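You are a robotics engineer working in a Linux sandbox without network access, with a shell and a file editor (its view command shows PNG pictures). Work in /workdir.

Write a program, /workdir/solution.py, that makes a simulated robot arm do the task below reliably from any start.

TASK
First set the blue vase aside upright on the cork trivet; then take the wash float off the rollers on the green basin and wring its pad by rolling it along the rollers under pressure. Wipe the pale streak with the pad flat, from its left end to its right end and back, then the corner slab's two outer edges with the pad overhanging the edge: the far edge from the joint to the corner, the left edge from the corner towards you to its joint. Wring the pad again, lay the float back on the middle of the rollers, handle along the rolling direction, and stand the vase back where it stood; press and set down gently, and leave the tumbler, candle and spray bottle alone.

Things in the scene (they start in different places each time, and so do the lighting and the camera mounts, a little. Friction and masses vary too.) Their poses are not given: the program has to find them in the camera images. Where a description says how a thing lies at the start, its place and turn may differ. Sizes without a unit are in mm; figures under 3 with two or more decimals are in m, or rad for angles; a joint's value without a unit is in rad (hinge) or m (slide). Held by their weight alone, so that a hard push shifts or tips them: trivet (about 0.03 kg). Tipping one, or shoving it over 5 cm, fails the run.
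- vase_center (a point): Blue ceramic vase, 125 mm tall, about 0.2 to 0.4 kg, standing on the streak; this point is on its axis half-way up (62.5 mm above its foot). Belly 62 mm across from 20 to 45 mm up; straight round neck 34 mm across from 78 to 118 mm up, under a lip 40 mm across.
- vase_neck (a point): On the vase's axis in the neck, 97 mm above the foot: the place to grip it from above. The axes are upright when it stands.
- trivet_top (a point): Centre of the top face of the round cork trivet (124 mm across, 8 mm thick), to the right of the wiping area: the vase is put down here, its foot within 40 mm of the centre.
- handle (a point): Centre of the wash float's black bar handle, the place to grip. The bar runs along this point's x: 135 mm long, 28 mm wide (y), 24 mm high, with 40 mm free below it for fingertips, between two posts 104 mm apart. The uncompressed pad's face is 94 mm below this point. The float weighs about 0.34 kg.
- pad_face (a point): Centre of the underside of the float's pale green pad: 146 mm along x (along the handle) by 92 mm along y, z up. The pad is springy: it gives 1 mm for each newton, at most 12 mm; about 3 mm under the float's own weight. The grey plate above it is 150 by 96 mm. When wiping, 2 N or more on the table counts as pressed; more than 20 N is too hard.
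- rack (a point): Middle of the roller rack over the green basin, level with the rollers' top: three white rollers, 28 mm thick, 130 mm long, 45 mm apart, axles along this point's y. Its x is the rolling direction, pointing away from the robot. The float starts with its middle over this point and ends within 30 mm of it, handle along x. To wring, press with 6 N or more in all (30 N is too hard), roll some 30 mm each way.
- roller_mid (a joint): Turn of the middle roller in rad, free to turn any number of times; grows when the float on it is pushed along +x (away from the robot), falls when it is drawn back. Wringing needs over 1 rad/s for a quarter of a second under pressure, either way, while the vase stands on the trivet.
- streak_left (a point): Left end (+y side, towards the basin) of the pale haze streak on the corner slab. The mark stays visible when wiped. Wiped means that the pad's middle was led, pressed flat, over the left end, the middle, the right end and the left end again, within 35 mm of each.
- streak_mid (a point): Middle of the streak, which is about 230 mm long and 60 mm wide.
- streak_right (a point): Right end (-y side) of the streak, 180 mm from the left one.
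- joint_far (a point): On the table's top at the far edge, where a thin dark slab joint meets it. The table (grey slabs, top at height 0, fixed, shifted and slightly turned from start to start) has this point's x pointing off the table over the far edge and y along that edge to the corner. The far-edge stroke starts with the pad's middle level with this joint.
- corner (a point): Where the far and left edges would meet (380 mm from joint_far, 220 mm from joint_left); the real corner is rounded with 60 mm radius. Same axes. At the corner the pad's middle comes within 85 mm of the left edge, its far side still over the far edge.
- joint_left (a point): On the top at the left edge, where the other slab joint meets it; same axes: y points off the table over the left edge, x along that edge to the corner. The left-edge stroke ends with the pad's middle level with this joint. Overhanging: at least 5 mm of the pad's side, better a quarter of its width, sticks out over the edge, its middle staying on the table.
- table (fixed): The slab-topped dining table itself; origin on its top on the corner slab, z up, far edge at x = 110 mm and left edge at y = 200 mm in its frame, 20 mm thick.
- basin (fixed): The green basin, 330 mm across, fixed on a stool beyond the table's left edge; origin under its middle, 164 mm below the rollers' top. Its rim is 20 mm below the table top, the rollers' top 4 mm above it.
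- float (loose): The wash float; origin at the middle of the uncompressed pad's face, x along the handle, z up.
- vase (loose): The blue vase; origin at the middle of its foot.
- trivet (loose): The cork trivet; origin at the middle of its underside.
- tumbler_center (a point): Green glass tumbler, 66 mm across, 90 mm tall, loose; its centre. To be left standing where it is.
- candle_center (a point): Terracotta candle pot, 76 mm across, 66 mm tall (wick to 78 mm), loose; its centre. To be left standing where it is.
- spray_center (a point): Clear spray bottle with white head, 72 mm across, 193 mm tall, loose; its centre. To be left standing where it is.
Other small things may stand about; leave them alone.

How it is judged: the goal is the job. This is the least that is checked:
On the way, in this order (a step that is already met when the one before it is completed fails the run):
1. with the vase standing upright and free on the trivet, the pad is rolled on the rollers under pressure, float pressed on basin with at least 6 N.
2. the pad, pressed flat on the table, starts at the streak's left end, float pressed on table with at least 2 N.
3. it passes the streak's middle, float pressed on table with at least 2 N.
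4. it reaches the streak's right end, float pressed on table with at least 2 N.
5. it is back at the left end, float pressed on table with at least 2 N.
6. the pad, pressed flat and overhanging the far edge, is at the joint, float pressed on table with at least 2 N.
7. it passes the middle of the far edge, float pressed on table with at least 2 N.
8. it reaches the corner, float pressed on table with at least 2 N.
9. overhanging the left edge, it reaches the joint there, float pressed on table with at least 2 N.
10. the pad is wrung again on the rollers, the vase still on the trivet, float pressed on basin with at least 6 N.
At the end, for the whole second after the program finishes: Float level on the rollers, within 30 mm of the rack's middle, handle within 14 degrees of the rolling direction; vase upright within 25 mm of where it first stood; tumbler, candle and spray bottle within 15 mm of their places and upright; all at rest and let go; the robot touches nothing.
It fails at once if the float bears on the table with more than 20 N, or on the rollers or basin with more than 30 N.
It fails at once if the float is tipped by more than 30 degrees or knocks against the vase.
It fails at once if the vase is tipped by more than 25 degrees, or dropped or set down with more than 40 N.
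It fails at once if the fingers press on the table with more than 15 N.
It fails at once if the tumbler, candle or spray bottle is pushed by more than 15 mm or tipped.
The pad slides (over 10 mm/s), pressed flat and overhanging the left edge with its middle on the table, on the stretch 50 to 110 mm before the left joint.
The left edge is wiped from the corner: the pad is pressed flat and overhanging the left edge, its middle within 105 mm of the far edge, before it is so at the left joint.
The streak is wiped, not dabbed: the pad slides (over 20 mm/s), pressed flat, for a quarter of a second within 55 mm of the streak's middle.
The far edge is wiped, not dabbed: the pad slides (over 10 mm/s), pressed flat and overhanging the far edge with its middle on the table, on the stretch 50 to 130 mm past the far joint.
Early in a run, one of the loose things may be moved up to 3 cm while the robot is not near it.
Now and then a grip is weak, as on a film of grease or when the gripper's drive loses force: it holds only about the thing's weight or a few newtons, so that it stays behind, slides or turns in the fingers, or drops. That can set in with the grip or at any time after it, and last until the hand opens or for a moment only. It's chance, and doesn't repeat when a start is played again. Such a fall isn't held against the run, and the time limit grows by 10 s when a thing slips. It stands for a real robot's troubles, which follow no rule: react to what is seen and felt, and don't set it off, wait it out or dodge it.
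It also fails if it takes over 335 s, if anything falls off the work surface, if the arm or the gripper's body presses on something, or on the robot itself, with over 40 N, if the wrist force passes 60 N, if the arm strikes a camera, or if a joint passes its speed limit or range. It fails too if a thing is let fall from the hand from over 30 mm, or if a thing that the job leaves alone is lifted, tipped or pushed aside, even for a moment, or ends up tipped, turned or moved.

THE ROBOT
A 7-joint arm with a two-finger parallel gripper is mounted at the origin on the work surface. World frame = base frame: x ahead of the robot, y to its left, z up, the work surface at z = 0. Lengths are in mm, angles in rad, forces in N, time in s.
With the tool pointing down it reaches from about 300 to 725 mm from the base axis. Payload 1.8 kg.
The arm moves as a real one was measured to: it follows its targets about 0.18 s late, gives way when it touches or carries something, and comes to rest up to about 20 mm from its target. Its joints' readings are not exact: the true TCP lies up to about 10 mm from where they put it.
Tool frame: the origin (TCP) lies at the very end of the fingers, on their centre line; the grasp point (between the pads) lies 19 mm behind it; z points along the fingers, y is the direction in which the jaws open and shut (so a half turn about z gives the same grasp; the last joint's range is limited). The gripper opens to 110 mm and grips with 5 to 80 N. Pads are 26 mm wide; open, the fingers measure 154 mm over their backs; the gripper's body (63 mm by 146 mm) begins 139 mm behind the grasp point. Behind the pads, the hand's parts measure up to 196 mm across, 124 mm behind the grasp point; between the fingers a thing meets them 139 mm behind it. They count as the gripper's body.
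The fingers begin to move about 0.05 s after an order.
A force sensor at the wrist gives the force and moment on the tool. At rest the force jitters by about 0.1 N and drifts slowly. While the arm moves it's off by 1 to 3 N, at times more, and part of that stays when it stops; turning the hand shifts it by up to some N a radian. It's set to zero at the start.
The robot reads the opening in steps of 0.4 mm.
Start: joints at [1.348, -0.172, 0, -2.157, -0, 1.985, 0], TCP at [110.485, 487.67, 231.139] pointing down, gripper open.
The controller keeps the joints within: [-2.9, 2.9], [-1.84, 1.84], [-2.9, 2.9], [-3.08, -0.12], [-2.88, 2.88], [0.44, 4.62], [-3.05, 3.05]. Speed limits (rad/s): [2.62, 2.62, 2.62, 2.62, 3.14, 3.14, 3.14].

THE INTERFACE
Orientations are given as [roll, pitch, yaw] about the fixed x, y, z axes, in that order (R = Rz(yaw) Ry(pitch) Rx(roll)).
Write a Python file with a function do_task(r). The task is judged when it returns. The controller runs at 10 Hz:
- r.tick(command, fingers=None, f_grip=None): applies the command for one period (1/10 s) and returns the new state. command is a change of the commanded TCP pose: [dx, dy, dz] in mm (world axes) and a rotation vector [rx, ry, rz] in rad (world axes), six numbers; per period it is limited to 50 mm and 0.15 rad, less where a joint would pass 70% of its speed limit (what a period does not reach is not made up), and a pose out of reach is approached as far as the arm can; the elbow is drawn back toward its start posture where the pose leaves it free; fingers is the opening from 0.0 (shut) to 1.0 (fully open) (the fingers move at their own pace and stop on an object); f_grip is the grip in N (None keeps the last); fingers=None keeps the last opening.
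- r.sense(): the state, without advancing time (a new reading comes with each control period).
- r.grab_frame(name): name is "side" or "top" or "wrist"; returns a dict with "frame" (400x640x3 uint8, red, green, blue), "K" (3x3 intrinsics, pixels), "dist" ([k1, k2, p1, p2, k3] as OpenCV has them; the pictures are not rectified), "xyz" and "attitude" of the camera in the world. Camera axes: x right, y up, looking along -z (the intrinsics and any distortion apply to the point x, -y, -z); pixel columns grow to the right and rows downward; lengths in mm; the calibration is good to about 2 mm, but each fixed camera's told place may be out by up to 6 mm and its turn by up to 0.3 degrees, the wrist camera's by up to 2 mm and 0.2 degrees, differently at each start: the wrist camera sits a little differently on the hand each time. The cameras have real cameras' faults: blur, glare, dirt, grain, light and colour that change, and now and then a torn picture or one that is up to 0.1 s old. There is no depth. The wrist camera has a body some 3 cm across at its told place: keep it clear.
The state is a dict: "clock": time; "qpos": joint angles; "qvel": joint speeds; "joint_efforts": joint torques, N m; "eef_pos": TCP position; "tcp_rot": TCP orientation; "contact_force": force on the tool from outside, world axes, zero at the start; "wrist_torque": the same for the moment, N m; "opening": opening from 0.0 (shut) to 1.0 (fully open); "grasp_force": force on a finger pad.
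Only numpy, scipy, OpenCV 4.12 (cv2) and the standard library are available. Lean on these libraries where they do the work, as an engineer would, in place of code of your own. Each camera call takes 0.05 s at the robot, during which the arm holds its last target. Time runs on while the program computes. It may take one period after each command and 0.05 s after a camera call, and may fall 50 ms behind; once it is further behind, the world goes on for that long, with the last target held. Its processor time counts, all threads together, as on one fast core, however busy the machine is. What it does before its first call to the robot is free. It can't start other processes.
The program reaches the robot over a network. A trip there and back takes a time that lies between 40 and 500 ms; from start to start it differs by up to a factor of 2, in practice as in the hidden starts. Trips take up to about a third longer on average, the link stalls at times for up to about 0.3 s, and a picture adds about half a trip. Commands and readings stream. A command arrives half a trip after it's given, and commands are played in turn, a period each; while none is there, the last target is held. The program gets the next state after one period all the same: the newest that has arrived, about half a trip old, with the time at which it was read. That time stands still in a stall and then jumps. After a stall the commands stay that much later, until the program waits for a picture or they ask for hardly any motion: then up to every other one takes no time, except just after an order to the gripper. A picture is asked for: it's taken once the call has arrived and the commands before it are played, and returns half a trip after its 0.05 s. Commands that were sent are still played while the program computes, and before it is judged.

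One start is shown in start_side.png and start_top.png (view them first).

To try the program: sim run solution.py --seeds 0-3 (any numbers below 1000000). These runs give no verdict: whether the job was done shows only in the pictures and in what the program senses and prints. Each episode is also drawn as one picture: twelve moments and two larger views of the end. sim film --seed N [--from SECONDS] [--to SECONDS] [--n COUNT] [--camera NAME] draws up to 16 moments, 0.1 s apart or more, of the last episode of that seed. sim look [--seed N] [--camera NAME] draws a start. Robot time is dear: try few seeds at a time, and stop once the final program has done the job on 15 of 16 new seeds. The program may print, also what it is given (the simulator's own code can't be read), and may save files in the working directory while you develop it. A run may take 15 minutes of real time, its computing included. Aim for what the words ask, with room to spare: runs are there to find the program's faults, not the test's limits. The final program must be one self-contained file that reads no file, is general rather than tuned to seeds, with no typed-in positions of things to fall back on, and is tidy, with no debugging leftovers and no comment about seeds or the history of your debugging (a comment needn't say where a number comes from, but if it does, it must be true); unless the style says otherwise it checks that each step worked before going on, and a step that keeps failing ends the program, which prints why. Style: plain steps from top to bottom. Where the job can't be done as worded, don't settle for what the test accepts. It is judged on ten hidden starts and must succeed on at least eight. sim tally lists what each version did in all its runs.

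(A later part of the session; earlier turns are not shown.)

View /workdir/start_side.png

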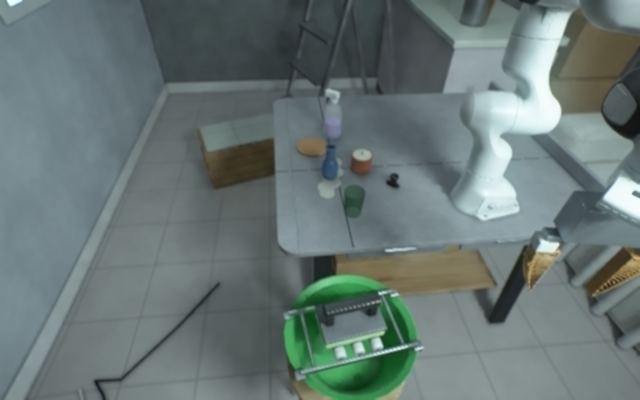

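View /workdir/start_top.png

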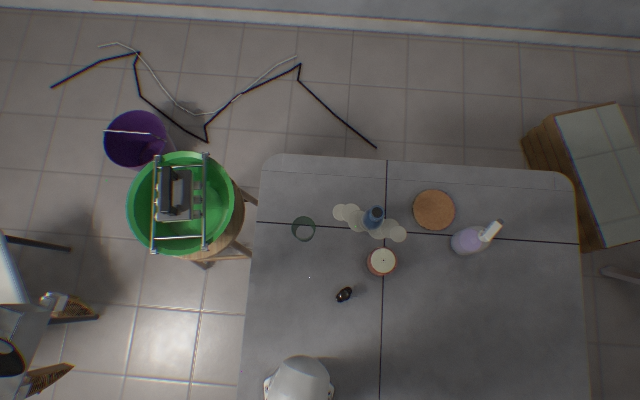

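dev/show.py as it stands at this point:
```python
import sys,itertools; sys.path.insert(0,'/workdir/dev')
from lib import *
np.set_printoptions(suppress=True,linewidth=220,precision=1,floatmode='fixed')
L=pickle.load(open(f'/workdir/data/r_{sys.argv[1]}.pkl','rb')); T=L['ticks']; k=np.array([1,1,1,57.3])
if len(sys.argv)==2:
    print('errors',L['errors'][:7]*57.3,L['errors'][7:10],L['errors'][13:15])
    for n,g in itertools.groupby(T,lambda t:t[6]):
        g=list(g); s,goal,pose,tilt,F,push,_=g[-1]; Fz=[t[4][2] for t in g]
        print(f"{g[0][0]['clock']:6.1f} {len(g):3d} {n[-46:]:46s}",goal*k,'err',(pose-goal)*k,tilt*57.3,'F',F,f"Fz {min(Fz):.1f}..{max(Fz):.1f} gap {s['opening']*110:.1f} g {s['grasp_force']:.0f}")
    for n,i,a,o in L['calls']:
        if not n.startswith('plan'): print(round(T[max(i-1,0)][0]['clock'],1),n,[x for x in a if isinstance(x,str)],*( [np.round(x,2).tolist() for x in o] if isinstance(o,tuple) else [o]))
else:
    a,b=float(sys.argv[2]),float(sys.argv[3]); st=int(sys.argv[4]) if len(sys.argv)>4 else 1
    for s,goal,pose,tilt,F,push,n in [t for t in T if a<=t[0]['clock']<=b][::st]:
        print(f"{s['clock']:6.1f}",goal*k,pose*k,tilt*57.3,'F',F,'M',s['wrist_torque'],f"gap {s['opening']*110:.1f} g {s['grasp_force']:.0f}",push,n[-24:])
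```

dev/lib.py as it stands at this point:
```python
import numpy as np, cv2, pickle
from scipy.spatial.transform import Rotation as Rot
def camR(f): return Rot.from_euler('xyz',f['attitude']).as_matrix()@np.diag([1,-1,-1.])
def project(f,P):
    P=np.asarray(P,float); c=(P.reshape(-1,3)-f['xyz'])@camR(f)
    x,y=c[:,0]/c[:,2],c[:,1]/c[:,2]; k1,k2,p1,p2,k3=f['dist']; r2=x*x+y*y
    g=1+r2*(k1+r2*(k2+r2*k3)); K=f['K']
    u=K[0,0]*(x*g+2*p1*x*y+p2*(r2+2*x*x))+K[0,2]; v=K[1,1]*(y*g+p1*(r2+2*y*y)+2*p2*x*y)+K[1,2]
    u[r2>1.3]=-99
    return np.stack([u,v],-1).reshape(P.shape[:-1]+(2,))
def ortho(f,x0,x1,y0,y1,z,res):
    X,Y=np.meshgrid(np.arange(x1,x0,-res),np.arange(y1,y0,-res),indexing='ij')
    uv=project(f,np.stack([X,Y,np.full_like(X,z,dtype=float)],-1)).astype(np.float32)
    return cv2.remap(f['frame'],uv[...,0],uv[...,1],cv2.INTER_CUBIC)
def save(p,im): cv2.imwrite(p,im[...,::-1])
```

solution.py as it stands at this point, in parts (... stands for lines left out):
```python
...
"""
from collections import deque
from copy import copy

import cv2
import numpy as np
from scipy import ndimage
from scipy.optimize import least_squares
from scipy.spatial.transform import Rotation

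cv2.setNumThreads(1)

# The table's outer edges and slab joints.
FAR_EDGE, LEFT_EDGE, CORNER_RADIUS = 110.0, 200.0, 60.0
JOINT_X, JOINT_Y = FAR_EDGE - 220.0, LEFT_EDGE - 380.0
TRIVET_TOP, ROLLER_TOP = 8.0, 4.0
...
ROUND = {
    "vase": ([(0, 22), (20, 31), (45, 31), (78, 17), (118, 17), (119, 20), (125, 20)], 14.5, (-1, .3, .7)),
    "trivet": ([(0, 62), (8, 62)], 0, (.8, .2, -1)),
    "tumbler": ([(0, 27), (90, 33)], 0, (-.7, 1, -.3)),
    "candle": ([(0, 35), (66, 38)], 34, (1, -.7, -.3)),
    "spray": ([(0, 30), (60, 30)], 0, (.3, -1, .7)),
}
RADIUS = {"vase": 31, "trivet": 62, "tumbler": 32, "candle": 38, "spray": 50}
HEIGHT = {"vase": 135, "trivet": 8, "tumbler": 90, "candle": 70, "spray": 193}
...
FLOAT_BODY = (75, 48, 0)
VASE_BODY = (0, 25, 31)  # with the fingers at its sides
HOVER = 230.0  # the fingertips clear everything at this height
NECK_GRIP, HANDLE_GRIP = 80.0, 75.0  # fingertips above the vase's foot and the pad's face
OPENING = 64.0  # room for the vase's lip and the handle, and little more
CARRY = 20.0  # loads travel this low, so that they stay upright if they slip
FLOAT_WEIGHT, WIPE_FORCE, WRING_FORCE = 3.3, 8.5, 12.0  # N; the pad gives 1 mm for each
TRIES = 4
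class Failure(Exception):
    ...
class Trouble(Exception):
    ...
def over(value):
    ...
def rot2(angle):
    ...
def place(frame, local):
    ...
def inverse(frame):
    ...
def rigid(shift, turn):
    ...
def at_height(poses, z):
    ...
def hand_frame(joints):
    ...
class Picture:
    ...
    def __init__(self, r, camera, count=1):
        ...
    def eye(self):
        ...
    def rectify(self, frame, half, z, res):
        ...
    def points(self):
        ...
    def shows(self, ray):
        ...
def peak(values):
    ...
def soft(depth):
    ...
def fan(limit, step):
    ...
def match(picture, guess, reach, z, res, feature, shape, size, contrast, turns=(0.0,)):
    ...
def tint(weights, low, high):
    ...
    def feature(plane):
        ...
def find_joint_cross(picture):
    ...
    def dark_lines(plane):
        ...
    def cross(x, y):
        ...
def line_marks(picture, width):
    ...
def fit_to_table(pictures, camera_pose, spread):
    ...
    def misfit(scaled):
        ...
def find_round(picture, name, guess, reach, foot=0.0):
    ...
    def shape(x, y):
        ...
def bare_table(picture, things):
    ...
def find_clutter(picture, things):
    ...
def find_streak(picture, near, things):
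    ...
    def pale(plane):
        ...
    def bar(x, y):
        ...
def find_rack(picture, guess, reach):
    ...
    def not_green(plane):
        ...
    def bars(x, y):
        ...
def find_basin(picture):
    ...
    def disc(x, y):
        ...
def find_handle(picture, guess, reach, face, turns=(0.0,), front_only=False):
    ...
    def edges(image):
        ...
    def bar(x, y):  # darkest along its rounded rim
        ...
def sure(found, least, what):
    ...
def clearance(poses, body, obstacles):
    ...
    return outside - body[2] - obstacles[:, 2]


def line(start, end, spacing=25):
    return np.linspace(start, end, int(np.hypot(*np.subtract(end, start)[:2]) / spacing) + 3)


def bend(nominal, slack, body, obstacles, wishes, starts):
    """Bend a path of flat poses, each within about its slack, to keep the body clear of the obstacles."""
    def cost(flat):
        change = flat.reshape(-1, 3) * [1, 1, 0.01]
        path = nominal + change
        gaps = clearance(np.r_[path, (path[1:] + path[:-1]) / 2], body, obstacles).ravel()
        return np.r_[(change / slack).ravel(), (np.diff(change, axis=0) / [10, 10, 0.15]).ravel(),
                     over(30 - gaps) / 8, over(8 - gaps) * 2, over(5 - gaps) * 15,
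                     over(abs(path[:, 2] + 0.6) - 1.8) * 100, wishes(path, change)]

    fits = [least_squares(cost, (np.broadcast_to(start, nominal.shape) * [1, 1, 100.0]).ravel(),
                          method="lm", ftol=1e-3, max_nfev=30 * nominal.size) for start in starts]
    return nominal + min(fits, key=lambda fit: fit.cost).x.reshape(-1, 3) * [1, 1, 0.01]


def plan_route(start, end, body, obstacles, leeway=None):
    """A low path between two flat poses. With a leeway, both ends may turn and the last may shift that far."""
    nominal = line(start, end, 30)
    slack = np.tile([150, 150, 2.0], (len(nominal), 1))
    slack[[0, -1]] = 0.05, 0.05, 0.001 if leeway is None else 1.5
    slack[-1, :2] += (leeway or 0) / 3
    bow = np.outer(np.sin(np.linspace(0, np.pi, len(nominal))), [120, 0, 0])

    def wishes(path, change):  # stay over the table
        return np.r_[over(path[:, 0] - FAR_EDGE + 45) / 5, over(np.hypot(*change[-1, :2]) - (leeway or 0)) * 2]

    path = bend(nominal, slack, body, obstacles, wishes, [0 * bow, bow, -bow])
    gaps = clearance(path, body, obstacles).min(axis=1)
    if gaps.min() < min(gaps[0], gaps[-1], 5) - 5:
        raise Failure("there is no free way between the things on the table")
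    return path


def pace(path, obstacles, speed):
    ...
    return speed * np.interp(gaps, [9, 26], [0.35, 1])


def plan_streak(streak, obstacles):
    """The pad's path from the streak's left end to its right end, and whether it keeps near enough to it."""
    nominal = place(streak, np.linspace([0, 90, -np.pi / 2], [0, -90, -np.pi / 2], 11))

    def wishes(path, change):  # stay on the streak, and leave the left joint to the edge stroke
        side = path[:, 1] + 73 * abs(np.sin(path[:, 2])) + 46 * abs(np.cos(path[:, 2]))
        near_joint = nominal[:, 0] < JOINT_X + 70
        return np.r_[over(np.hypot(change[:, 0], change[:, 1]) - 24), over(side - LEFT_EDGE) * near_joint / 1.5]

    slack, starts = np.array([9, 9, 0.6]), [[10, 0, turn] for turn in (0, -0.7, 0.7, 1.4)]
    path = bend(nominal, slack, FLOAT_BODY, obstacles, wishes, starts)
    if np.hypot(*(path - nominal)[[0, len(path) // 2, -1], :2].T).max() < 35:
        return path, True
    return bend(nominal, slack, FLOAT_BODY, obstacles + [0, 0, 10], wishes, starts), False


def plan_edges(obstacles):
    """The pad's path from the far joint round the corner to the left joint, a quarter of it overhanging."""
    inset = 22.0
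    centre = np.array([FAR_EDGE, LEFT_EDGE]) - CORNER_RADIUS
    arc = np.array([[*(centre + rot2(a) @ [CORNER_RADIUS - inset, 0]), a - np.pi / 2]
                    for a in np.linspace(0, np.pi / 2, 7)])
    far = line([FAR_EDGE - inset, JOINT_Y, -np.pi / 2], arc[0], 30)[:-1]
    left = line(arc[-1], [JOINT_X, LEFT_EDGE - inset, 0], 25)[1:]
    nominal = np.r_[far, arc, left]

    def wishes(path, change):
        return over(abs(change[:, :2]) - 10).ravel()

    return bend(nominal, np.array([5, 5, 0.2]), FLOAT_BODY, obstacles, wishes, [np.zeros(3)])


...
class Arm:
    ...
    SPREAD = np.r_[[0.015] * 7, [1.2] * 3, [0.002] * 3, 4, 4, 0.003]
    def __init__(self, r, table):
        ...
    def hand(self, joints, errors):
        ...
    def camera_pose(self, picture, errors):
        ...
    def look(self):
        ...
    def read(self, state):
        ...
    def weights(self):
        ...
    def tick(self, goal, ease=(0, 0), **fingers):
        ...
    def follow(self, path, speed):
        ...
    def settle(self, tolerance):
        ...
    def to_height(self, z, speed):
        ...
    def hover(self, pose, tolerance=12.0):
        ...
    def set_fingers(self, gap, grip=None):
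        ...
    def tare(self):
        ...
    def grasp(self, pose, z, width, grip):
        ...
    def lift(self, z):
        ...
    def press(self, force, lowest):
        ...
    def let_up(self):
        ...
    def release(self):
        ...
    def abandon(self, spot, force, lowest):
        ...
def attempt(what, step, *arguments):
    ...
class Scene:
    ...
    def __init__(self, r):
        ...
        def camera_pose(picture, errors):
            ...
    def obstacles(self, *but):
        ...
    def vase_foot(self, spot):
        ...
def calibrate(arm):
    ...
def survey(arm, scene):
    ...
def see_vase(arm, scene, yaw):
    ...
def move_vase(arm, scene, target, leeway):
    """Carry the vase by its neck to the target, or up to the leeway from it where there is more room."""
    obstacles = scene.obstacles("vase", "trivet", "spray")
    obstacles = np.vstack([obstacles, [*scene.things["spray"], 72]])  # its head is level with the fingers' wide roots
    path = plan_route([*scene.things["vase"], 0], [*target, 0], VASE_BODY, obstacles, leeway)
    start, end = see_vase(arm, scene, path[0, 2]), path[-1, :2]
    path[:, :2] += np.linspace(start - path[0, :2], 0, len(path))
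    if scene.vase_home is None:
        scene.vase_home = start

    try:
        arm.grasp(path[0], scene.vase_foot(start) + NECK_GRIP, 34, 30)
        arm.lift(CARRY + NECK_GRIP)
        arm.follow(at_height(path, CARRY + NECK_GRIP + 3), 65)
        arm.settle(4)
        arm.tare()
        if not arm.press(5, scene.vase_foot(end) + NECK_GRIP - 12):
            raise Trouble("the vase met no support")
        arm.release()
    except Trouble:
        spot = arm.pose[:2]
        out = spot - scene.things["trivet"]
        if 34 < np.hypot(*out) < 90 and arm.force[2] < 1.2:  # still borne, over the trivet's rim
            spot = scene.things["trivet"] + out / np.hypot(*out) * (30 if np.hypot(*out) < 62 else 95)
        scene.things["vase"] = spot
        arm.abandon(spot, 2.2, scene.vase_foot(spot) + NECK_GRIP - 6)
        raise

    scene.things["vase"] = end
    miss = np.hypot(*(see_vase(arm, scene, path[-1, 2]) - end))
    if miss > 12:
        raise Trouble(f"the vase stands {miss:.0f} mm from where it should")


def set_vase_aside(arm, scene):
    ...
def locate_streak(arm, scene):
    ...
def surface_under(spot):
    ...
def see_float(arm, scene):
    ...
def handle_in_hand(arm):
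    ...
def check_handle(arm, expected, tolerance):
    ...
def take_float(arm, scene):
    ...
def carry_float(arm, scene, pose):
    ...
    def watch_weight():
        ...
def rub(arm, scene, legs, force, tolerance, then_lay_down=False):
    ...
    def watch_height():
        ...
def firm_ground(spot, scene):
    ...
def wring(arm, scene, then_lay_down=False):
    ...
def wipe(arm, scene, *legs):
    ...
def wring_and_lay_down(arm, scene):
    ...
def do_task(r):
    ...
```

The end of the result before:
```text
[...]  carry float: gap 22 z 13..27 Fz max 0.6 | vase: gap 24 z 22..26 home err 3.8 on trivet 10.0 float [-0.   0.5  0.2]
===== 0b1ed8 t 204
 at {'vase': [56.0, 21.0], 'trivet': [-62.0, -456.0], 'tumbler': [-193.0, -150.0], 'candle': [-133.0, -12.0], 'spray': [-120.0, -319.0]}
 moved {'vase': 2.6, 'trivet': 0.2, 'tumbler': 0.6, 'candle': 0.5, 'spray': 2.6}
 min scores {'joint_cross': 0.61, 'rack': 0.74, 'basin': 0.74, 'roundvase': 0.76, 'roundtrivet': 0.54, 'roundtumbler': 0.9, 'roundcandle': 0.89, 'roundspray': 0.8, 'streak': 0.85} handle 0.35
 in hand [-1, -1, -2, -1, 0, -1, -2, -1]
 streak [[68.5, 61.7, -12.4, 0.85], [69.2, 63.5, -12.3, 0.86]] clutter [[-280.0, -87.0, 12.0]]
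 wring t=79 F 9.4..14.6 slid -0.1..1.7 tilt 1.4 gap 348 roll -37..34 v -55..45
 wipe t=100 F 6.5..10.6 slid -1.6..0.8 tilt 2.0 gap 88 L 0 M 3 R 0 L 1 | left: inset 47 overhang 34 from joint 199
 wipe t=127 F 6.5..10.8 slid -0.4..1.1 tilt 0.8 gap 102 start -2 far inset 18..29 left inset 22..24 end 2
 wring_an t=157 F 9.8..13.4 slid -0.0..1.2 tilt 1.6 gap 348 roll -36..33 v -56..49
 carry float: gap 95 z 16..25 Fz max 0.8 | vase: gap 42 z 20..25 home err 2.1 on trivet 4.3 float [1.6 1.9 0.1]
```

```bash
cd /workdir && sim tally | tail -3; python3 dev/show.py eeb8fc 88 116 0.5; cat dev/rec_tail.py
```

View /workdir/pics/j.png

View /workdir/pics/film_37_102.png

```text
version 10, dev/rec.py: 4 runs, on seeds 21,23-25; peak wrist force 13 N, highest fall 1 mm, largest shift of a thing to be left alone 3 mm
version 11, dev/rec.py: 4 runs, on seeds 100-103; peak wrist force 12 N, highest fall 1 mm, largest shift of a thing to be left alone 8 mm
The program as it stands hasn't run.

import pickle as _pk, hashlib as _hl, sys as _sys, traceback as _tb
_L={'ticks':[],'pics':[],'calls':[]}
_tick=Arm.tick
def _names():
    f=_sys._getframe(2); n=[]
    while f and f.f_code.co_name!='do_task':
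        if f.f_code.co_name not in('attempt','_w','do_job'): n.append(f.f_code.co_name)
        f=f.f_back
    return '/'.join(n[::-1])
def _t(self,goal,**k):
    try: _tick(self,goal,**k)
    finally: _L['ticks'].append((self.r.sense(),self.goal.copy(),self.pose.copy(),np.array(self.tilt),self.force.copy(),self.push,_names())); _L['errors']=self.errors; _L['table']=self.table
Arm.tick=_t
_init=Picture.__init__
class _R:
    def __init__(s,r): s.r=r; s.got=[]
    def grab_frame(s,n): f=s.r.grab_frame(n); s.got.append(f); return f
def _i(self,r,camera,*a):
    w=_R(r); _init(self,w,camera,*a); _L['pics'].append((camera,w.got,self,len(_L['ticks']),_names()))
Picture.__init__=_i
def _wrap(name):
    f=globals()[name]
    def _w(*a,**k):
        out=f(*a,**k); _L['calls'].append((name,len(_L['ticks']),[x for x in a if isinstance(x,(str,np.ndarray,list,tuple,float,int))],out)); return out
    globals()[name]=_w
for _n in list(globals()):
    if _n.startswith(("find_","plan_","handle_in")): _wrap(_n)
_do=do_task
def do_task(r):
    try: _do(r)
    except Exception: _tb.print_exc(file=_sys.stdout)
    for _ in range(3): r.tick(np.zeros(6))
    _L['end']=[r.grab_frame(n) for n in('top','side')]
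    _L['pics']=[(c,g,{k:v for k,v in p.__dict__.items() if k!='log'},i,n) for c,g,p,i,n in _L['pics']]
    n=_hl.md5(_L['pics'][0][1][0]['xyz'].tobytes()).hexdigest()[:6]
    _pk.dump(_L,open(f'/workdir/data/r_{n}.pkl','wb')); print('saved',n)
Traceback (most recent call last):
  File "/workdir/dev/show.py", line 13, in <module>
    a,b=float(sys.argv[2]),float(sys.argv[3]); st=int(sys.argv[4]) if len(sys.argv)>4 else 1
                                                  ~~~^^^^^^^^^^^^^
ValueError: invalid literal for int() with base 10: '0.5'
```

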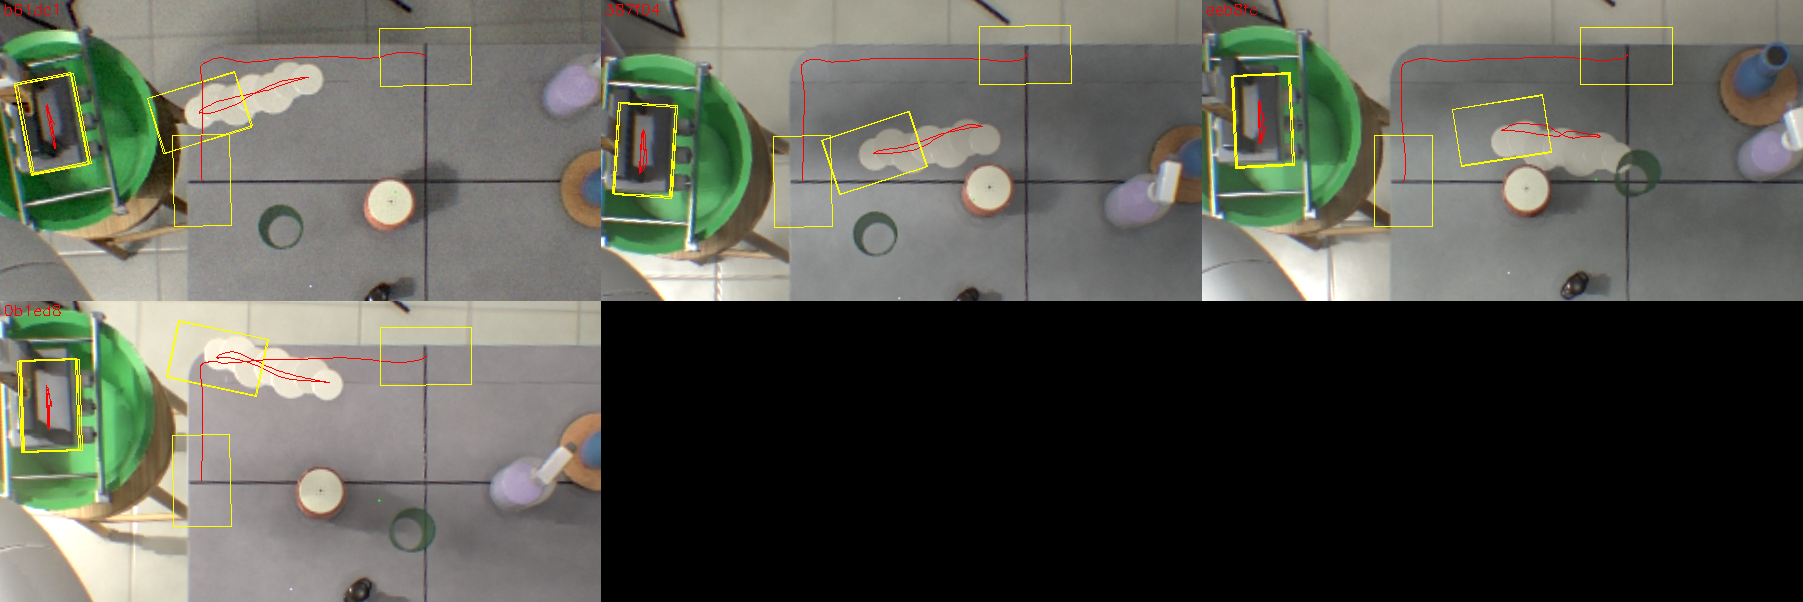

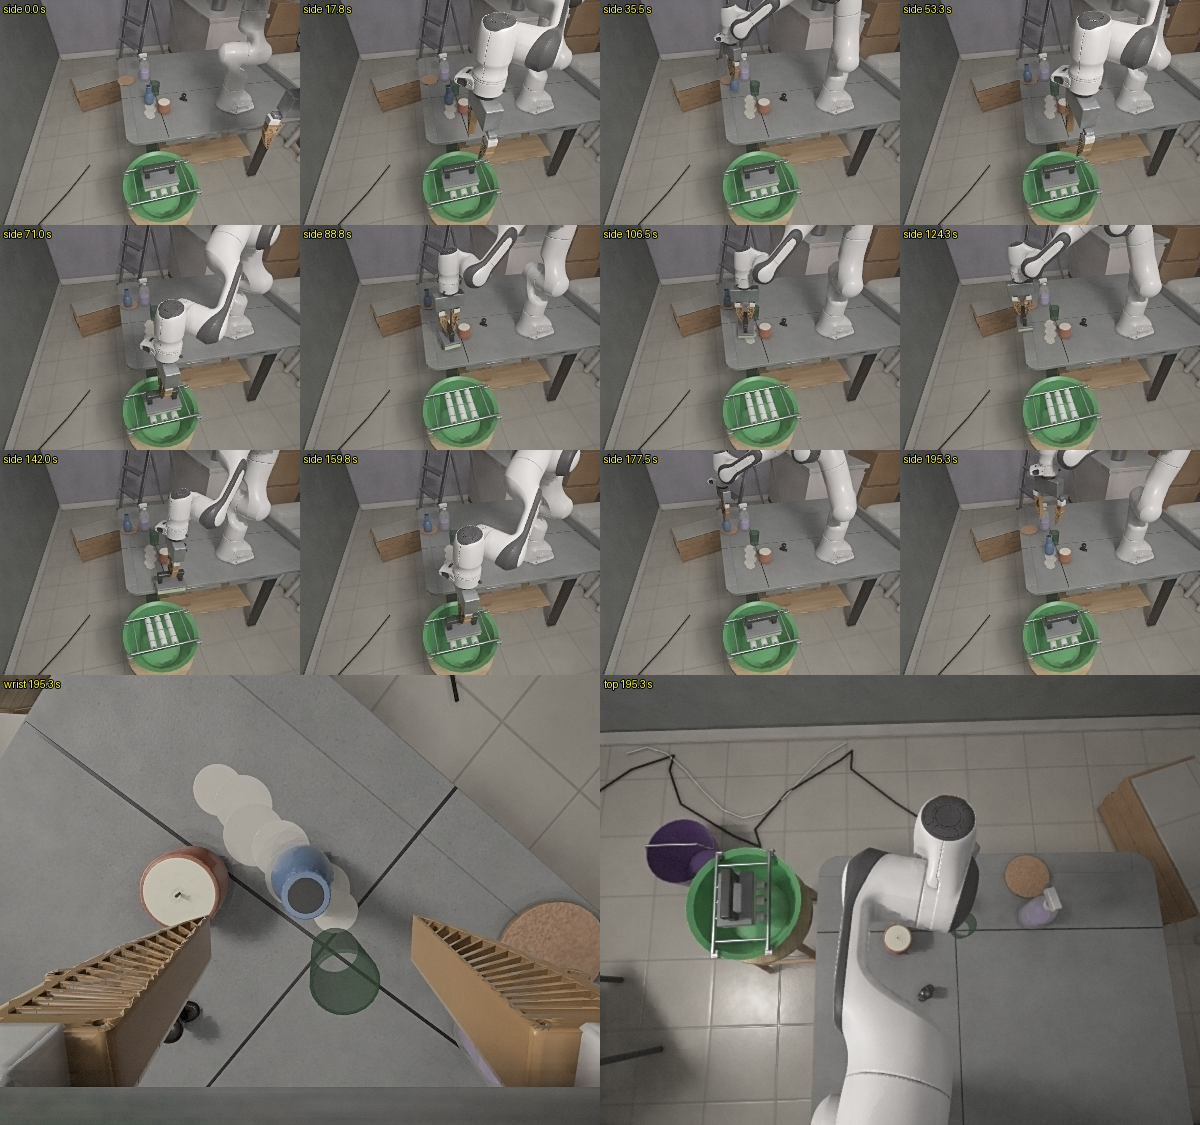

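```bash
cd /workdir && cat > dev/tight.py <<'E'
import sys; sys.path.insert(0,'/workdir/dev'); sys.path.insert(0,'/workdir')
from lib import pickle
from solution import *
np.set_printoptions(suppress=True,linewidth=220,precision=1)
L=pickle.load(open(f'/workdir/data/r_{sys.argv[1]}.pkl','rb')); T=L['ticks']; C=L['calls']
a,o=[(a,o) for n,i,a,o in C if n=='plan_streak'][0]
st,ob=a; print(st,ob); path=o[0]
print(np.c_[path*[1,1,57.3],clearance(path,FLOAT_BODY,ob)])
t0,t1=map(float,sys.argv[2:4])
for t in T[::3]:
    if t0<t[0]['clock']<t1:
        print(round(t[0]['clock'],1),t[1]*[1,1,1,57.3],(t[2]-t[1])*[1,1,1,57.3],t[4],clearance(t[2][None,[0,1,3]],FLOAT_BODY,ob)[0][2:4],t[6][-22:])
E
python3 dev/tight.py eeb8fc 88 112
```

```text
[-55.1 -68.8  -0.1] [[  50.7 -375.7   31. ]
 [  38.  -385.4   58. ]
 [-108.2 -187.6   32. ]
 [-131.5  -20.2   38. ]
 [ -72.6 -391.3   50. ]]
[[ -27.5   22.1  -80.3  299.3  279.7  103.8   23.7  281.6]
 [ -25.8    3.9  -83.9  279.6  260.8   87.7   21.7  265.6]
 [ -25.3  -15.5  -91.   254.9  236.6   71.6   20.1  251.6]
 [ -26.9  -35.2  -99.4  231.   211.9   56.9   19.7  233.8]
 [ -30.4  -53.7 -106.9  212.   191.9   43.7   20.5  210.5]
 [ -34.7  -67.8 -113.4  200.2  179.    32.1   21.7  191.4]
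 [ -39.4  -69.7 -119.5  202.2  180.1   29.5   18.5  185.8]
 [ -30.9 -101.3  -82.9  176.4  157.4    7.5    7.5  159.7]
 [ -37.6 -125.3  -65.   158.2  134.7   10.4   21.9  129.3]
 [ -42.  -127.5  -54.5  151.   127.1    8.8   26.3  128.4]
 [ -38.6 -137.6  -53.9  140.2  116.1    5.7   36.6  119.4]]
88.0 [-27.5  22.1  95.  -80.3] [-1.9  1.5  0.3  0.4] [ 0.1 -0.5  0.4] [104.6  22.2] rub/carry_float/settle
88.3 [-27.5  22.1  92.9 -80.3] [-1.2  0.6  2.3  0.3] [-0.   0.1 -0.1] [104.   22.7] wipe/rub/press
88.7 [-27.5  22.1  86.3 -80.3] [-0.5  0.2  8.8  0.2] [-0.1  0.3 -0.2] [103.8  23.3] wipe/rub/press
89.0 [-27.5  22.1  79.8 -80.3] [-1.2 -0.9 12.2  0.1] [-0.   0.3 -0.2] [102.5  22.4] wipe/rub/press
89.3 [-27.5  22.1  73.2 -80.3] [-3.1 -1.8 14.7  0. ] [-0.   0.2 -0.3] [101.   20.3] wipe/rub/press
89.6 [-27.5  22.1  66.7 -80.3] [-3.7 -2.  16.5 -0.1] [-0.1  0.1 -0.1] [100.7  19.6] wipe/rub/press
89.8 [-27.5  22.1  60.2 -80.3] [-2.8 -1.3 17.3 -0.2] [-0.   0.2 -0.2] [101.6  20.5] wipe/rub/press
90.1 [-27.5  22.1  54.5 -80.3] [-2.5 -1.5 18.3 -0.5] [-0.2 -0.2  1.3] [101.6  20.8] wipe/rub/press
90.4 [-27.5  22.1  50.8 -80.3] [-2.3 -1.8 19.6 -0.7] [-0.7 -0.7  3.9] [101.3  20.8] wipe/rub/press
90.8 [-27.5  22.1  48.8 -80.3] [-2.1 -1.9 19.  -0.8] [-1.1 -0.9  6.3] [101.4  20.9] wipe/rub/press
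91.1 [-27.5  22.1  48.1 -80.3] [-2.  -1.9 18.5 -0.7] [-1.4 -1.3  7.8] [101.4  21.1] wipe/rub/settle
91.4 [-27.3  19.9  48.2 -80.7] [-2.1  0.6 17.9 -0.1] [-1.4 -1.5  8.6] [101.7  21.3] wipe/rub/follow
91.6 [-26.4  10.6  48.2 -82.6] [-2.8 10.2 17.7  1.8] [-1.4 -1.5  8.6] [102.   21.6] wipe/rub/follow
92.0 [-25.6  -0.9  48.5 -85.6] [-3.1 21.3 17.4  4.4] [-1.6 -0.2  8.8] [101.8  21.7] wipe/rub/follow
92.2 [-25.4 -12.3  48.6 -89.8] [ 0.3 26.7 18.4  7.3] [-1.   2.   8.4] [97.6 24.1] wipe/rub/follow
92.6 [-25.9 -23.6  48.2 -94.4] [ 5.8 28.7 19.4  9.1] [0.2 2.8 8. ] [91.1 27. ] wipe/rub/follow
92.9 [-26.8 -34.9  47.7 -99.3] [ 9.1 31.3 20.3 10.2] [0.9 3.  7.9] [84.7 28. ] wipe/rub/follow
93.2 [ -28.9  -46.1   47.4 -103.8] [11.2 32.5 20.7 10.5] [1.9 3.  7.8] [76.8 27.2] wipe/rub/follow
93.4 [ -31.4  -56.9   46.7 -108.3] [13.2 33.8 21.4 11.3] [2.3 2.8 7.8] [69.5 26.9] wipe/rub/follow
93.8 [ -34.5  -67.1   46.1 -113.1] [15.5 31.  21.8 11.7] [2.  2.7 7.7] [59.6 27.4] wipe/rub/follow
94.1 [ -39.2  -69.6   45.7 -119.2] [18.1 21.1 21.5 13.6] [2.1 2.5 8.1] [50.4 27.9] wipe/rub/follow
94.3 [ -38.6  -72.9   46.  -115.8] [14.6 15.8 19.9  6. ] [2.1 2.  9.1] [44.3 27.7] wipe/rub/follow
94.7 [ -37.7  -76.2   47.5 -111.9] [11.2 15.5 17.  -0.9] [ 1.9  1.5 10.6] [41.6 26.5] wipe/rub/follow
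95.0 [ -36.8  -79.5   49.3 -108.1] [ 9.1 17.7 15.3 -2.7] [ 2.5  3.  10.7] [39.1 25.8] wipe/rub/follow
95.3 [ -35.9  -82.9   50.6 -104.2] [ 4.8 15.4 14.5 -3.2] [ 2.2  3.4 10.2] [30.7 23.9] wipe/rub/follow
95.6 [ -35.   -86.2   51.5 -100.3] [-0.5 10.2 14.1 -4.8] [1.8 3.4 9.5] [19.7 21.3] wipe/rub/follow
95.8 [-34.1 -89.6  51.8 -96.4] [-4.   7.2 13.8 -6. ] [1.2 3.4 9. ] [10.9 18.6] wipe/rub/follow
96.1 [-33.1 -92.9  52.3 -92.6] [-6.5  5.6 13.3 -6.1] [0.9 3.5 9. ] [ 2.8 15. ] wipe/rub/follow
96.5 [-32.2 -96.3  52.7 -88.7] [-8.2  4.8 12.9 -5.9] [0.4 3.6 9.1] [-3.2 10.5] wipe/rub/follow
96.8 [-31.3 -99.6  53.1 -84.8] [-9.7  5.1 12.5 -6.1] [0.3 3.2 9.1] [-5.9  5.7] wipe/rub/follow
97.1 [ -31.6 -103.8   53.4  -81. ] [-9.1  6.1 12.9 -6.1] [0.1 3.2 8.6] [-5.4  1.4] wipe/rub/follow
97.4 [ -33.  -108.8   52.6  -77.2] [-6.5  7.5 14.9 -6.1] [-0.   2.9  7.4] [-1.6 -0.3] wipe/rub/follow
97.7 [ -34.4 -113.9   51.4  -73.5] [-4.4  8.5 16.8 -6.3] [0.3 3.  6.8] [ 2.9 -0.2] wipe/rub/follow
97.9 [ -35.8 -118.9   50.1  -69.7] [-2.8  9.1 17.5 -6.8] [-0.3  3.1  6.9] [5.9 2. ] wipe/rub/follow
98.2 [ -37.3 -124.    49.2  -65.9] [-0.9  8.4 18.  -6.2] [-0.4  2.9  7.3] [8.7 7.9] wipe/rub/follow
98.6 [ -38.8 -125.9   48.6  -62.1] [ 1.   4.7 18.3 -5.9] [-0.5  2.8  7.7] [10.2 15.7] wipe/rub/follow
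98.9 [ -40.4 -126.7   48.1  -58.2] [ 2.6  0.5 18.6 -5.9] [-0.4  2.8  7.8] [10.1 23.3] wipe/rub/follow
99.0 [ -41.9 -127.7   47.6  -54.5] [ 3.8 -0.4 19.2 -7.4] [0.1 2.4 8. ] [ 9.9 26.2] wipe/rub/follow
99.5 [ -40.3 -132.6   47.3  -54.2] [ 1.4  1.8 19.5 -2.7] [0.1 1.9 8. ] [ 9.1 30.3] wipe/rub/follow
99.7 [ -39.  -136.7   46.9  -54. ] [-0.1  5.  19.9 -0.6] [0.  1.3 7.9] [ 8.7 31.4] wipe/rub/follow
100.0 [ -38.6 -137.6   46.3  -53.9] [-0.7  5.2 20.4  0.3] [0.3 1.8 7.8] [ 8.2 32. ] wipe/rub/follow
100.4 [ -38.6 -137.6   45.9  -53.9] [-0.9  2.6 20.4  1.4] [0.2 2.8 8. ] [ 6.5 34.1] wipe/rub/settle
100.7 [ -38.6 -137.6   45.8  -53.9] [-0.9  2.2 20.1  1.4] [-0.2  3.2  8.4] [ 6.3 34.4] wipe/rub/settle
101.0 [ -38.6 -137.6   46.1  -53.9] [-0.9  2.2 19.6  1.4] [-0.7  3.2  8.9] [ 6.3 34.4] wipe/rub/settle
101.2 [ -38.7 -137.6   46.4  -53.9] [-0.8  1.8 19.2  1.4] [-0.9  3.3  8.9] [ 6.1 34.8] wipe/rub/follow
101.6 [ -39.3 -135.7   46.8  -54. ] [ 0.3 -1.3 18.8  1.4] [-1.   3.2  9. ] [ 5.7 36. ] wipe/rub/follow
101.9 [ -40.8 -131.    47.2  -54.3] [ 2.  -6.3 18.2  1.4] [-1.3  3.2  9.1] [ 5.7 36.3] wipe/rub/follow
102.2 [ -41.6 -127.3   47.7  -55.5] [  3.  -10.3  18.    2. ] [-1.4  2.6  9.1] [ 5.8 36.6] wipe/rub/follow
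102.5 [ -40.  -126.4   48.   -59.4] [  1.6 -10.8  17.8   5. ] [-0.8  0.2  8.9] [ 6.1 36.5] wipe/rub/follow
102.8 [ -38.3 -125.6   48.4  -63.2] [  0.5 -10.5  17.5   7.1] [-0.6 -1.2  8.9] [ 7.2 35.4] wipe/rub/follow
103.0 [ -36.8 -122.5   48.6  -67. ] [ -0.2 -12.2  17.6   8.3] [-0.7 -0.9  8.8] [ 8.3 33.9] wipe/rub/follow
103.4 [ -35.4 -117.5   48.6  -70.7] [ -0.6 -15.1  17.8   7.9] [-0.7 -1.1  8.5] [ 9.3 30.7] wipe/rub/follow
103.7 [ -34.  -112.6   48.5  -74.5] [ -1.5 -17.1  17.8   8.2] [-0.4 -1.7  8.4] [ 9.9 25.9] wipe/rub/follow
104.0 [ -32.6 -107.6   48.6  -78.2] [ -2.5 -15.7  17.6   7.8] [-0.7 -2.3  8.5] [10.5 17.1] wipe/rub/follow
104.2 [ -31.2 -102.6   48.4  -81.9] [ -3.1 -14.2  17.9   8.1] [-1.1 -2.6  8.2] [10.8 10.5] wipe/rub/follow
104.6 [-31.5 -98.8  48.  -85.7] [ -1.8 -11.7  18.6   8.8] [-1.1 -2.4  8. ] [10.5  6.5] wipe/rub/follow
104.8 [-32.4 -95.5  47.9 -89.6] [ 0.1 -9.6 18.7  9.7] [-0.8 -1.9  8.3] [9.2 5.4] wipe/rub/follow
105.2 [-33.3 -92.2  47.7 -93.4] [ 2.  -8.1 18.8  9.9] [-0.9 -1.4  8.1] [6.4 7.4] wipe/rub/follow
105.4 [-34.2 -88.9  47.2 -97.2] [ 3.6 -8.2 19.3 10.1] [-0.5 -1.4  7.9] [ 3.9 11.4] wipe/rub/follow
105.8 [ -35.1  -85.6   47.  -101.1] [ 5.  -8.9 19.5 10. ] [ 0.  -1.3  8.3] [ 2.4 16.7] wipe/rub/follow
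105.9 [ -36.   -82.3   46.7 -104.9] [  6.1 -10.8  19.8  11.5] [-0.2 -1.4  8.1] [ 2.3 19.7] wipe/rub/follow
106.4 [ -36.9  -78.9   46.4 -108.8] [  7.2 -10.7  20.    9.9] [-0.1 -1.6  8.2] [ 4.9 25.2] wipe/rub/follow
106.7 [ -37.8  -75.6   46.2 -112.6] [  7.9 -11.4  19.7  10.2] [ 0.3 -1.8  8.3] [ 8.6 27.5] wipe/rub/follow
106.9 [ -38.7  -72.3   46.4 -116.4] [  8.1 -11.7  18.6  10.3] [ 0.4 -2.   8.9] [14.1 28.6] wipe/rub/follow
107.3 [ -38.4  -69.3   47.3 -118.2] [  6.6 -11.4  17.3   8.4] [ 0.9 -2.1  9.7] [19.4 28.2] wipe/rub/follow
107.6 [ -33.9  -65.2   48.2 -112.2] [ -0.7 -11.6  16.8  -1.1] [ 1.4 -2.2  9.7] [23.9 25.4] wipe/rub/follow
107.9 [ -30.6  -54.5   48.8 -107.2] [ -6.7 -18.7  17.   -7.8] [ 1.6 -2.4  9.1] [26.7 21.8] wipe/rub/follow
108.2 [ -28.4  -43.4   48.9 -102.7] [ -9.6 -26.   16.5  -9.2] [ 0.8 -3.3  8.9] [28.8 19.1] wipe/rub/follow
108.5 [-26.6 -32.4  49.5 -98.2] [-10.7 -26.8  16.3  -8.8] [-0.3 -3.5  9.1] [36.5 15.4] wipe/rub/follow
108.8 [-25.7 -21.1  49.8 -93.4] [-10.1 -24.2  16.   -9.5] [-0.1 -3.5  8.8] [47.8 12.8] wipe/rub/follow
109.0 [-25.4  -9.8  49.7 -88.9] [ -9.1 -25.5  16.3 -10.6] [-0.5 -3.4  8.4] [55.4 12.1] wipe/rub/follow
109.4 [-25.7   1.7  49.8 -84.6] [ -6.9 -26.3  16.5 -10.2] [-0.8 -3.2  8.7] [62.8 12.9] wipe/rub/follow
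109.7 [-26.7  13.8  49.6 -81.9] [ -4.1 -27.2  17.   -8.1] [-0.3 -2.9  8.2] [71.5 14.7] wipe/rub/follow
109.9 [-27.4  21.3  49.1 -80.5] [ -2.2 -24.   17.7  -5.6] [-0.3 -2.4  7.9] [80.7 16.8] wipe/rub/follow
110.3 [-27.5  22.1  48.4 -80.3] [ -1.3 -11.9  18.6  -2.5] [ 0.4 -2.1  7.6] [92.5 19.7] wipe/rub/settle
110.5 [-27.5  22.1  47.7 -80.3] [-1.1 -3.9 19.4 -0.9] [ 0.1 -1.9  7.6] [99.8 21.6] wipe/rub/settle
110.8 [-27.5  22.1  47.  -80.3] [-1.  -2.1 20.1 -0.5] [-0.2 -1.7  7.5] [101.5  22.2] wipe/rub/settle
111.7 [-27.5  22.1  63.6 -80.3] [-0.8 -1.1  3.  -0.2] [-0.2 -2.   8.1] [102.4  22.6] e/rub/to_height/follow
```

```bash
cd /workdir && cp solution.py dev/v11.py && python3 - <<'E'
s=open('solution.py').read()
a=s.index('def bend('); b=s.index('def plan_route(')
s=s[:a]+'''def bend(nominal, slack, body, obstacles, wishes, starts):
    """Bend a path of flat poses smoothly, each within about its slack, to keep the body clear of the obstacles."""
    count = len(nominal)
    refine = make_interp_spline(range(count), np.eye(count), k=1)(np.linspace(0, count - 1, 3 * count - 2))

    def cost(flat):
        change = flat.reshape(-1, 3) * [1, 1, 0.01]
        path = nominal + change
        gaps = clearance(refine @ path, body, obstacles)
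        under_way = gaps[2:-2].ravel()  # a moving hand strays more than one that has settled
        return np.concatenate([
            (change / slack).ravel(), (np.diff(change, axis=0) / [10, 10, 0.15]).ravel(),
            (np.diff(change, 2, axis=0) / [4, 4, 0.07]).ravel(), over(abs(path[:, 2] + 0.6) - 1.8) * 100,
            over(30 - gaps.ravel()) / 10, over(16 - under_way) / 1.5, over(9 - gaps.ravel()), over(4 - gaps.ravel()) * 15,
            wishes(path, change)])

    fits = [least_squares(cost, (np.broadcast_to(start, nominal.shape) * [1, 1, 100.0]).ravel(),
                          method="lm", ftol=1e-3, max_nfev=30 * nominal.size) for start in starts]
    return nominal + min(fits, key=lambda fit: fit.cost).x.reshape(-1, 3) * [1, 1, 0.01]


'''+s[b:]
s=s.replace("from scipy.optimize","from scipy.interpolate import make_interp_spline\nfrom scipy.optimize")
a=s.index('    def wishes(path, change):  # stay on the streak'); b=s.index('def plan_edges(')
s=s[:a]+'''    marks = [0, len(nominal) // 2, -1]

    def wishes(path, change):  # stay on the streak, above all at its marks, and leave the left joint to the edge stroke
        off = np.hypot(change[:, 0], change[:, 1])
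        side = path[:, 1] + 73 * abs(np.sin(path[:, 2])) + 46 * abs(np.cos(path[:, 2]))
        near_joint = nominal[:, 0] < JOINT_X + 70
        return np.r_[over(off - 24) / 5, over(off[marks] - 22), over(off[marks] - 28) * 3,
                     over(side - LEFT_EDGE) * near_joint / 1.5]

    slack, starts = np.array([9, 9, 0.6]), [[10, 0, turn] for turn in (0, -0.7, 0.7, 1.4)]
    path = bend(nominal, slack, FLOAT_BODY, obstacles, wishes, starts)
    if np.hypot(*(path - nominal)[marks, :2].T).max() < 35:
        return path, True
    return bend(nominal, slack, FLOAT_BODY, obstacles + [0, 0, 10], wishes, starts), False


'''+s[b:]
s=s.replace("11))\n\n    marks","11))\n    marks")
open('solution.py','w').write(s)
E
cat > dev/plans.py <<'E'
import sys,glob,time; sys.path.insert(0,'/workdir/dev'); sys.path.insert(0,'/workdir')
from lib import pickle,save
from solution import *
import v11,os
np.set_printoptions(suppress=True,linewidth=220,precision=0)
if not os.path.exists('/workdir/data/layouts.pk') or len(sys.argv)>1:
    out={}
    for f in glob.glob('/workdir/data/r_*.pkl'):
        C=pickle.load(open(f,'rb'))['calls']
        for n,i,a,o in C:
            if n=='plan_streak': out[f[-10:-4]]=(a[0],a[1],[x for m,j,x,y in C if m=='plan_route'])
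    pickle.dump(out,open('/workdir/data/layouts.pk','wb'))
ims=[]
def px(q): q=np.atleast_2d(q); return np.int32(np.c_[(-q[:,1]+300)/1.5,(-q[:,0]+150)/1.5])
for name,(st,ob,routes) in pickle.load(open('/workdir/data/layouts.pk','rb')).items():
    for f in (v11.plan_streak,plan_streak):
        t=time.process_time(); p,ok=f(st,ob); t=time.process_time()-t
        d=np.linspace(p[:-1],p[1:],6).transpose(1,0,2).reshape(-1,3); g=clearance(d,FLOAT_BODY,ob).min(1)
        off=np.hypot(*(p[:,:2]-place(st,np.linspace([0,90],[0,-90],11))).T)
        if g.min()>27: break
        print(name,f.__module__[:3],ok,f'{t:.2f}s gap {g.min():.1f}',g[::6],round(g[-1],1),'off',off,'yaw',p[:,2]*57.3)
        im=np.full((270,420,3),255,np.uint8)
        cv2.line(im,*map(tuple,px(place(st,[[0,90],[0,-90]])).tolist()),(220,220,160),40)
        for o in ob: cv2.circle(im,tuple(px(o[:2])[0].tolist()),int(o[2]/1.5),(0,150,0),-1)
        for q in p: cv2.polylines(im,[px(place(q,[[75,48],[75,-48],[-75,-48],[-75,48]]))],True,(120,120,255),1)
        cv2.polylines(im,[px(p[:,:2])],False,(255,0,0),2); cv2.putText(im,name+f.__module__,(3,14),0,.5,(255,0,0)); ims.append(im)
while len(ims)%4: ims.append(ims[0]*0)
save('/workdir/pics/p.png',np.vstack([np.hstack(ims[i:i+4]) for i in range(0,len(ims),4)]))
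E
python3 dev/plans.py
```

```text
387f04 v11 True 0.24s gap 20.7 [52. 49. 37. 30. 29. 28. 26. 24. 23. 22.] 20.7 off [ 0.  0.  0.  1.  3.  6.  9. 14. 17. 19. 18.] yaw [-72. -71. -70. -68. -65. -64. -64. -67. -71. -77. -81.]
387f04 sol True 0.44s gap 20.6 [51. 47. 38. 32. 30. 28. 26. 24. 22. 21.] 20.8 off [ 1.  0.  0.  2.  4.  7. 10. 13. 16. 18. 19.] yaw [-71. -70. -69. -67. -66. -65. -66. -68. -71. -75. -79.]
56ad34 v11 True 0.26s gap 23.8 [24. 30. 32. 33. 33. 32. 30. 29. 29. 29.] 27.1 off [19.  7.  2.  1.  0.  0.  1.  3.  3.  3.  4.] yaw [-90. -86. -84. -83. -81. -80. -78. -76. -73. -71. -69.]
56ad34 sol True 0.31s gap 24.3 [24. 29. 31. 33. 33. 32. 31. 28. 29. 29.] 27.0 off [19. 11.  6.  2.  1.  1.  2.  3.  3.  3.  4.] yaw [-90. -87. -85. -83. -81. -79. -78. -76. -73. -71. -69.]
b90b80 v11 True 0.13s gap 25.3 [142. 125. 109.  93.  78.  64.  52.  43.  38.  38.] 25.3 off [0. 0. 0. 0. 0. 0. 0. 0. 0. 1. 4.] yaw [-115. -115. -115. -114. -114. -113. -112. -111. -109. -107. -105.]
b90b80 sol True 0.17s gap 23.9 [142. 125. 109.  93.  78.  64.  52.  43.  39.  38.] 23.9 off [0. 0. 0. 0. 0. 0. 0. 0. 1. 2. 3.] yaw [-115. -115. -115. -114. -113. -113. -112. -110. -109. -107. -105.]
eeb8fc v11 True 0.85s gap 0.7 [24. 22. 20. 20. 20. 22. 18.  7. 10.  9.] 5.7 off [16. 20. 23. 24. 23. 20. 25. 29. 25. 26. 35.] yaw [ -80.  -84.  -91.  -99. -107. -113. -119.  -83.  -65.  -54.  -54.]
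eeb8fc sol True 1.27s gap 3.8 [24. 21. 18. 17. 17. 18. 19. 15. 16. 17.] 3.8 off [17. 20. 21. 21. 21. 23. 32. 41. 43. 40. 33.] yaw [ -82.  -87.  -92.  -97. -100.  -99.  -95.  -88.  -80.  -69.  -55.]
2e238c v11 True 0.46s gap 5.7 [114.  95.  76.  58.  41.  30.  28.  27.  22.  14.] 5.7 off [ 0.  0.  0.  0.  1.  3.  7. 12. 20. 24. 33.] yaw [-95. -94. -91. -86. -79. -70. -59. -51. -46. -36. -27.]
2e238c sol True 0.81s gap 3.9 [115.  95.  76.  57.  42.  31.  28.  28.  25.  17.] 3.9 off [ 1.  1.  0.  1.  2.  5.  9. 15. 22. 28. 31.] yaw [-98. -94. -90. -84. -78. -70. -61. -52. -43. -35. -27.]
5e81f7 v11 True 0.20s gap 8.4 [37. 37. 37. 37. 38. 38. 39. 41. 29. 21.] 8.4 off [ 0.  0.  0.  0.  0.  0.  1.  3.  9. 19. 24.] yaw [-103. -103. -103. -103. -103. -103. -104. -104. -105. -105. -106.]
5e81f7 sol True 0.26s gap 7.7 [37. 37. 37. 37. 38. 38. 39. 41. 31. 20.] 7.7 off [ 0.  0.  0.  0.  0.  1.  2.  6. 11. 18. 23.] yaw [-102. -103. -103. -103. -103. -103. -104. -104. -105. -105. -106.]
0313c7 v11 False 0.75s gap 14.6 [15. 18. 16. 16. 17. 18. 19. 34. 22. 20.] 17.0 off [66. 70. 61. 47. 35. 27. 24. 20. 17. 24. 28.] yaw [ -70.  -89. -113. -128. -128. -119. -112. -125. -126. -127. -138.]
0313c7 sol False 1.57s gap 12.5 [13. 31. 24. 25. 25. 20. 27. 32. 27. 25.] 15.1 off [62. 83. 69. 58. 46. 28. 25. 23. 25. 30. 28.] yaw [ -56.  -93. -114. -120. -121. -122. -119. -121. -123. -127. -133.]
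7e3475 v11 True 0.35s gap 6.8 [56. 53. 46. 38. 29. 24.  7.  8.  9.  9.] 21.5 off [24. 12.  5.  1.  4. 10.  3. 10. 19. 26. 24.] yaw [ -0.  -2. -11. -22. -30. -36. -40. -52. -48. -68. -77.]
7e3475 sol True 0.33s gap 12.5 [57. 51. 45. 38. 31. 24. 18. 12. 17. 19.] 20.7 off [23. 15.  7.  3.  7. 12. 16. 18. 23. 25. 22.] yaw [ -0.  -5. -13. -20. -28. -34. -41. -47. -57. -68. -78.]
59cd79 v11 True 0.42s gap 22.8 [53. 48. 41. 32. 29. 29. 29. 28. 26. 26.] 22.8 off [26. 13.  3.  1.  1.  2.  4.  6. 10. 15. 18.] yaw [-90. -91. -92. -90. -86. -83. -81. -80. -79. -77. -76.]
59cd79 sol True 0.61s gap 5.0 [54. 49. 46. 41. 36. 32. 29. 27. 26. 21.] 5.0 off [24. 13.  3.  2.  3.  4.  5.  8. 12. 14. 14.] yaw [-90. -88. -84. -81. -81. -82. -83. -85. -88. -92. -97.]
```

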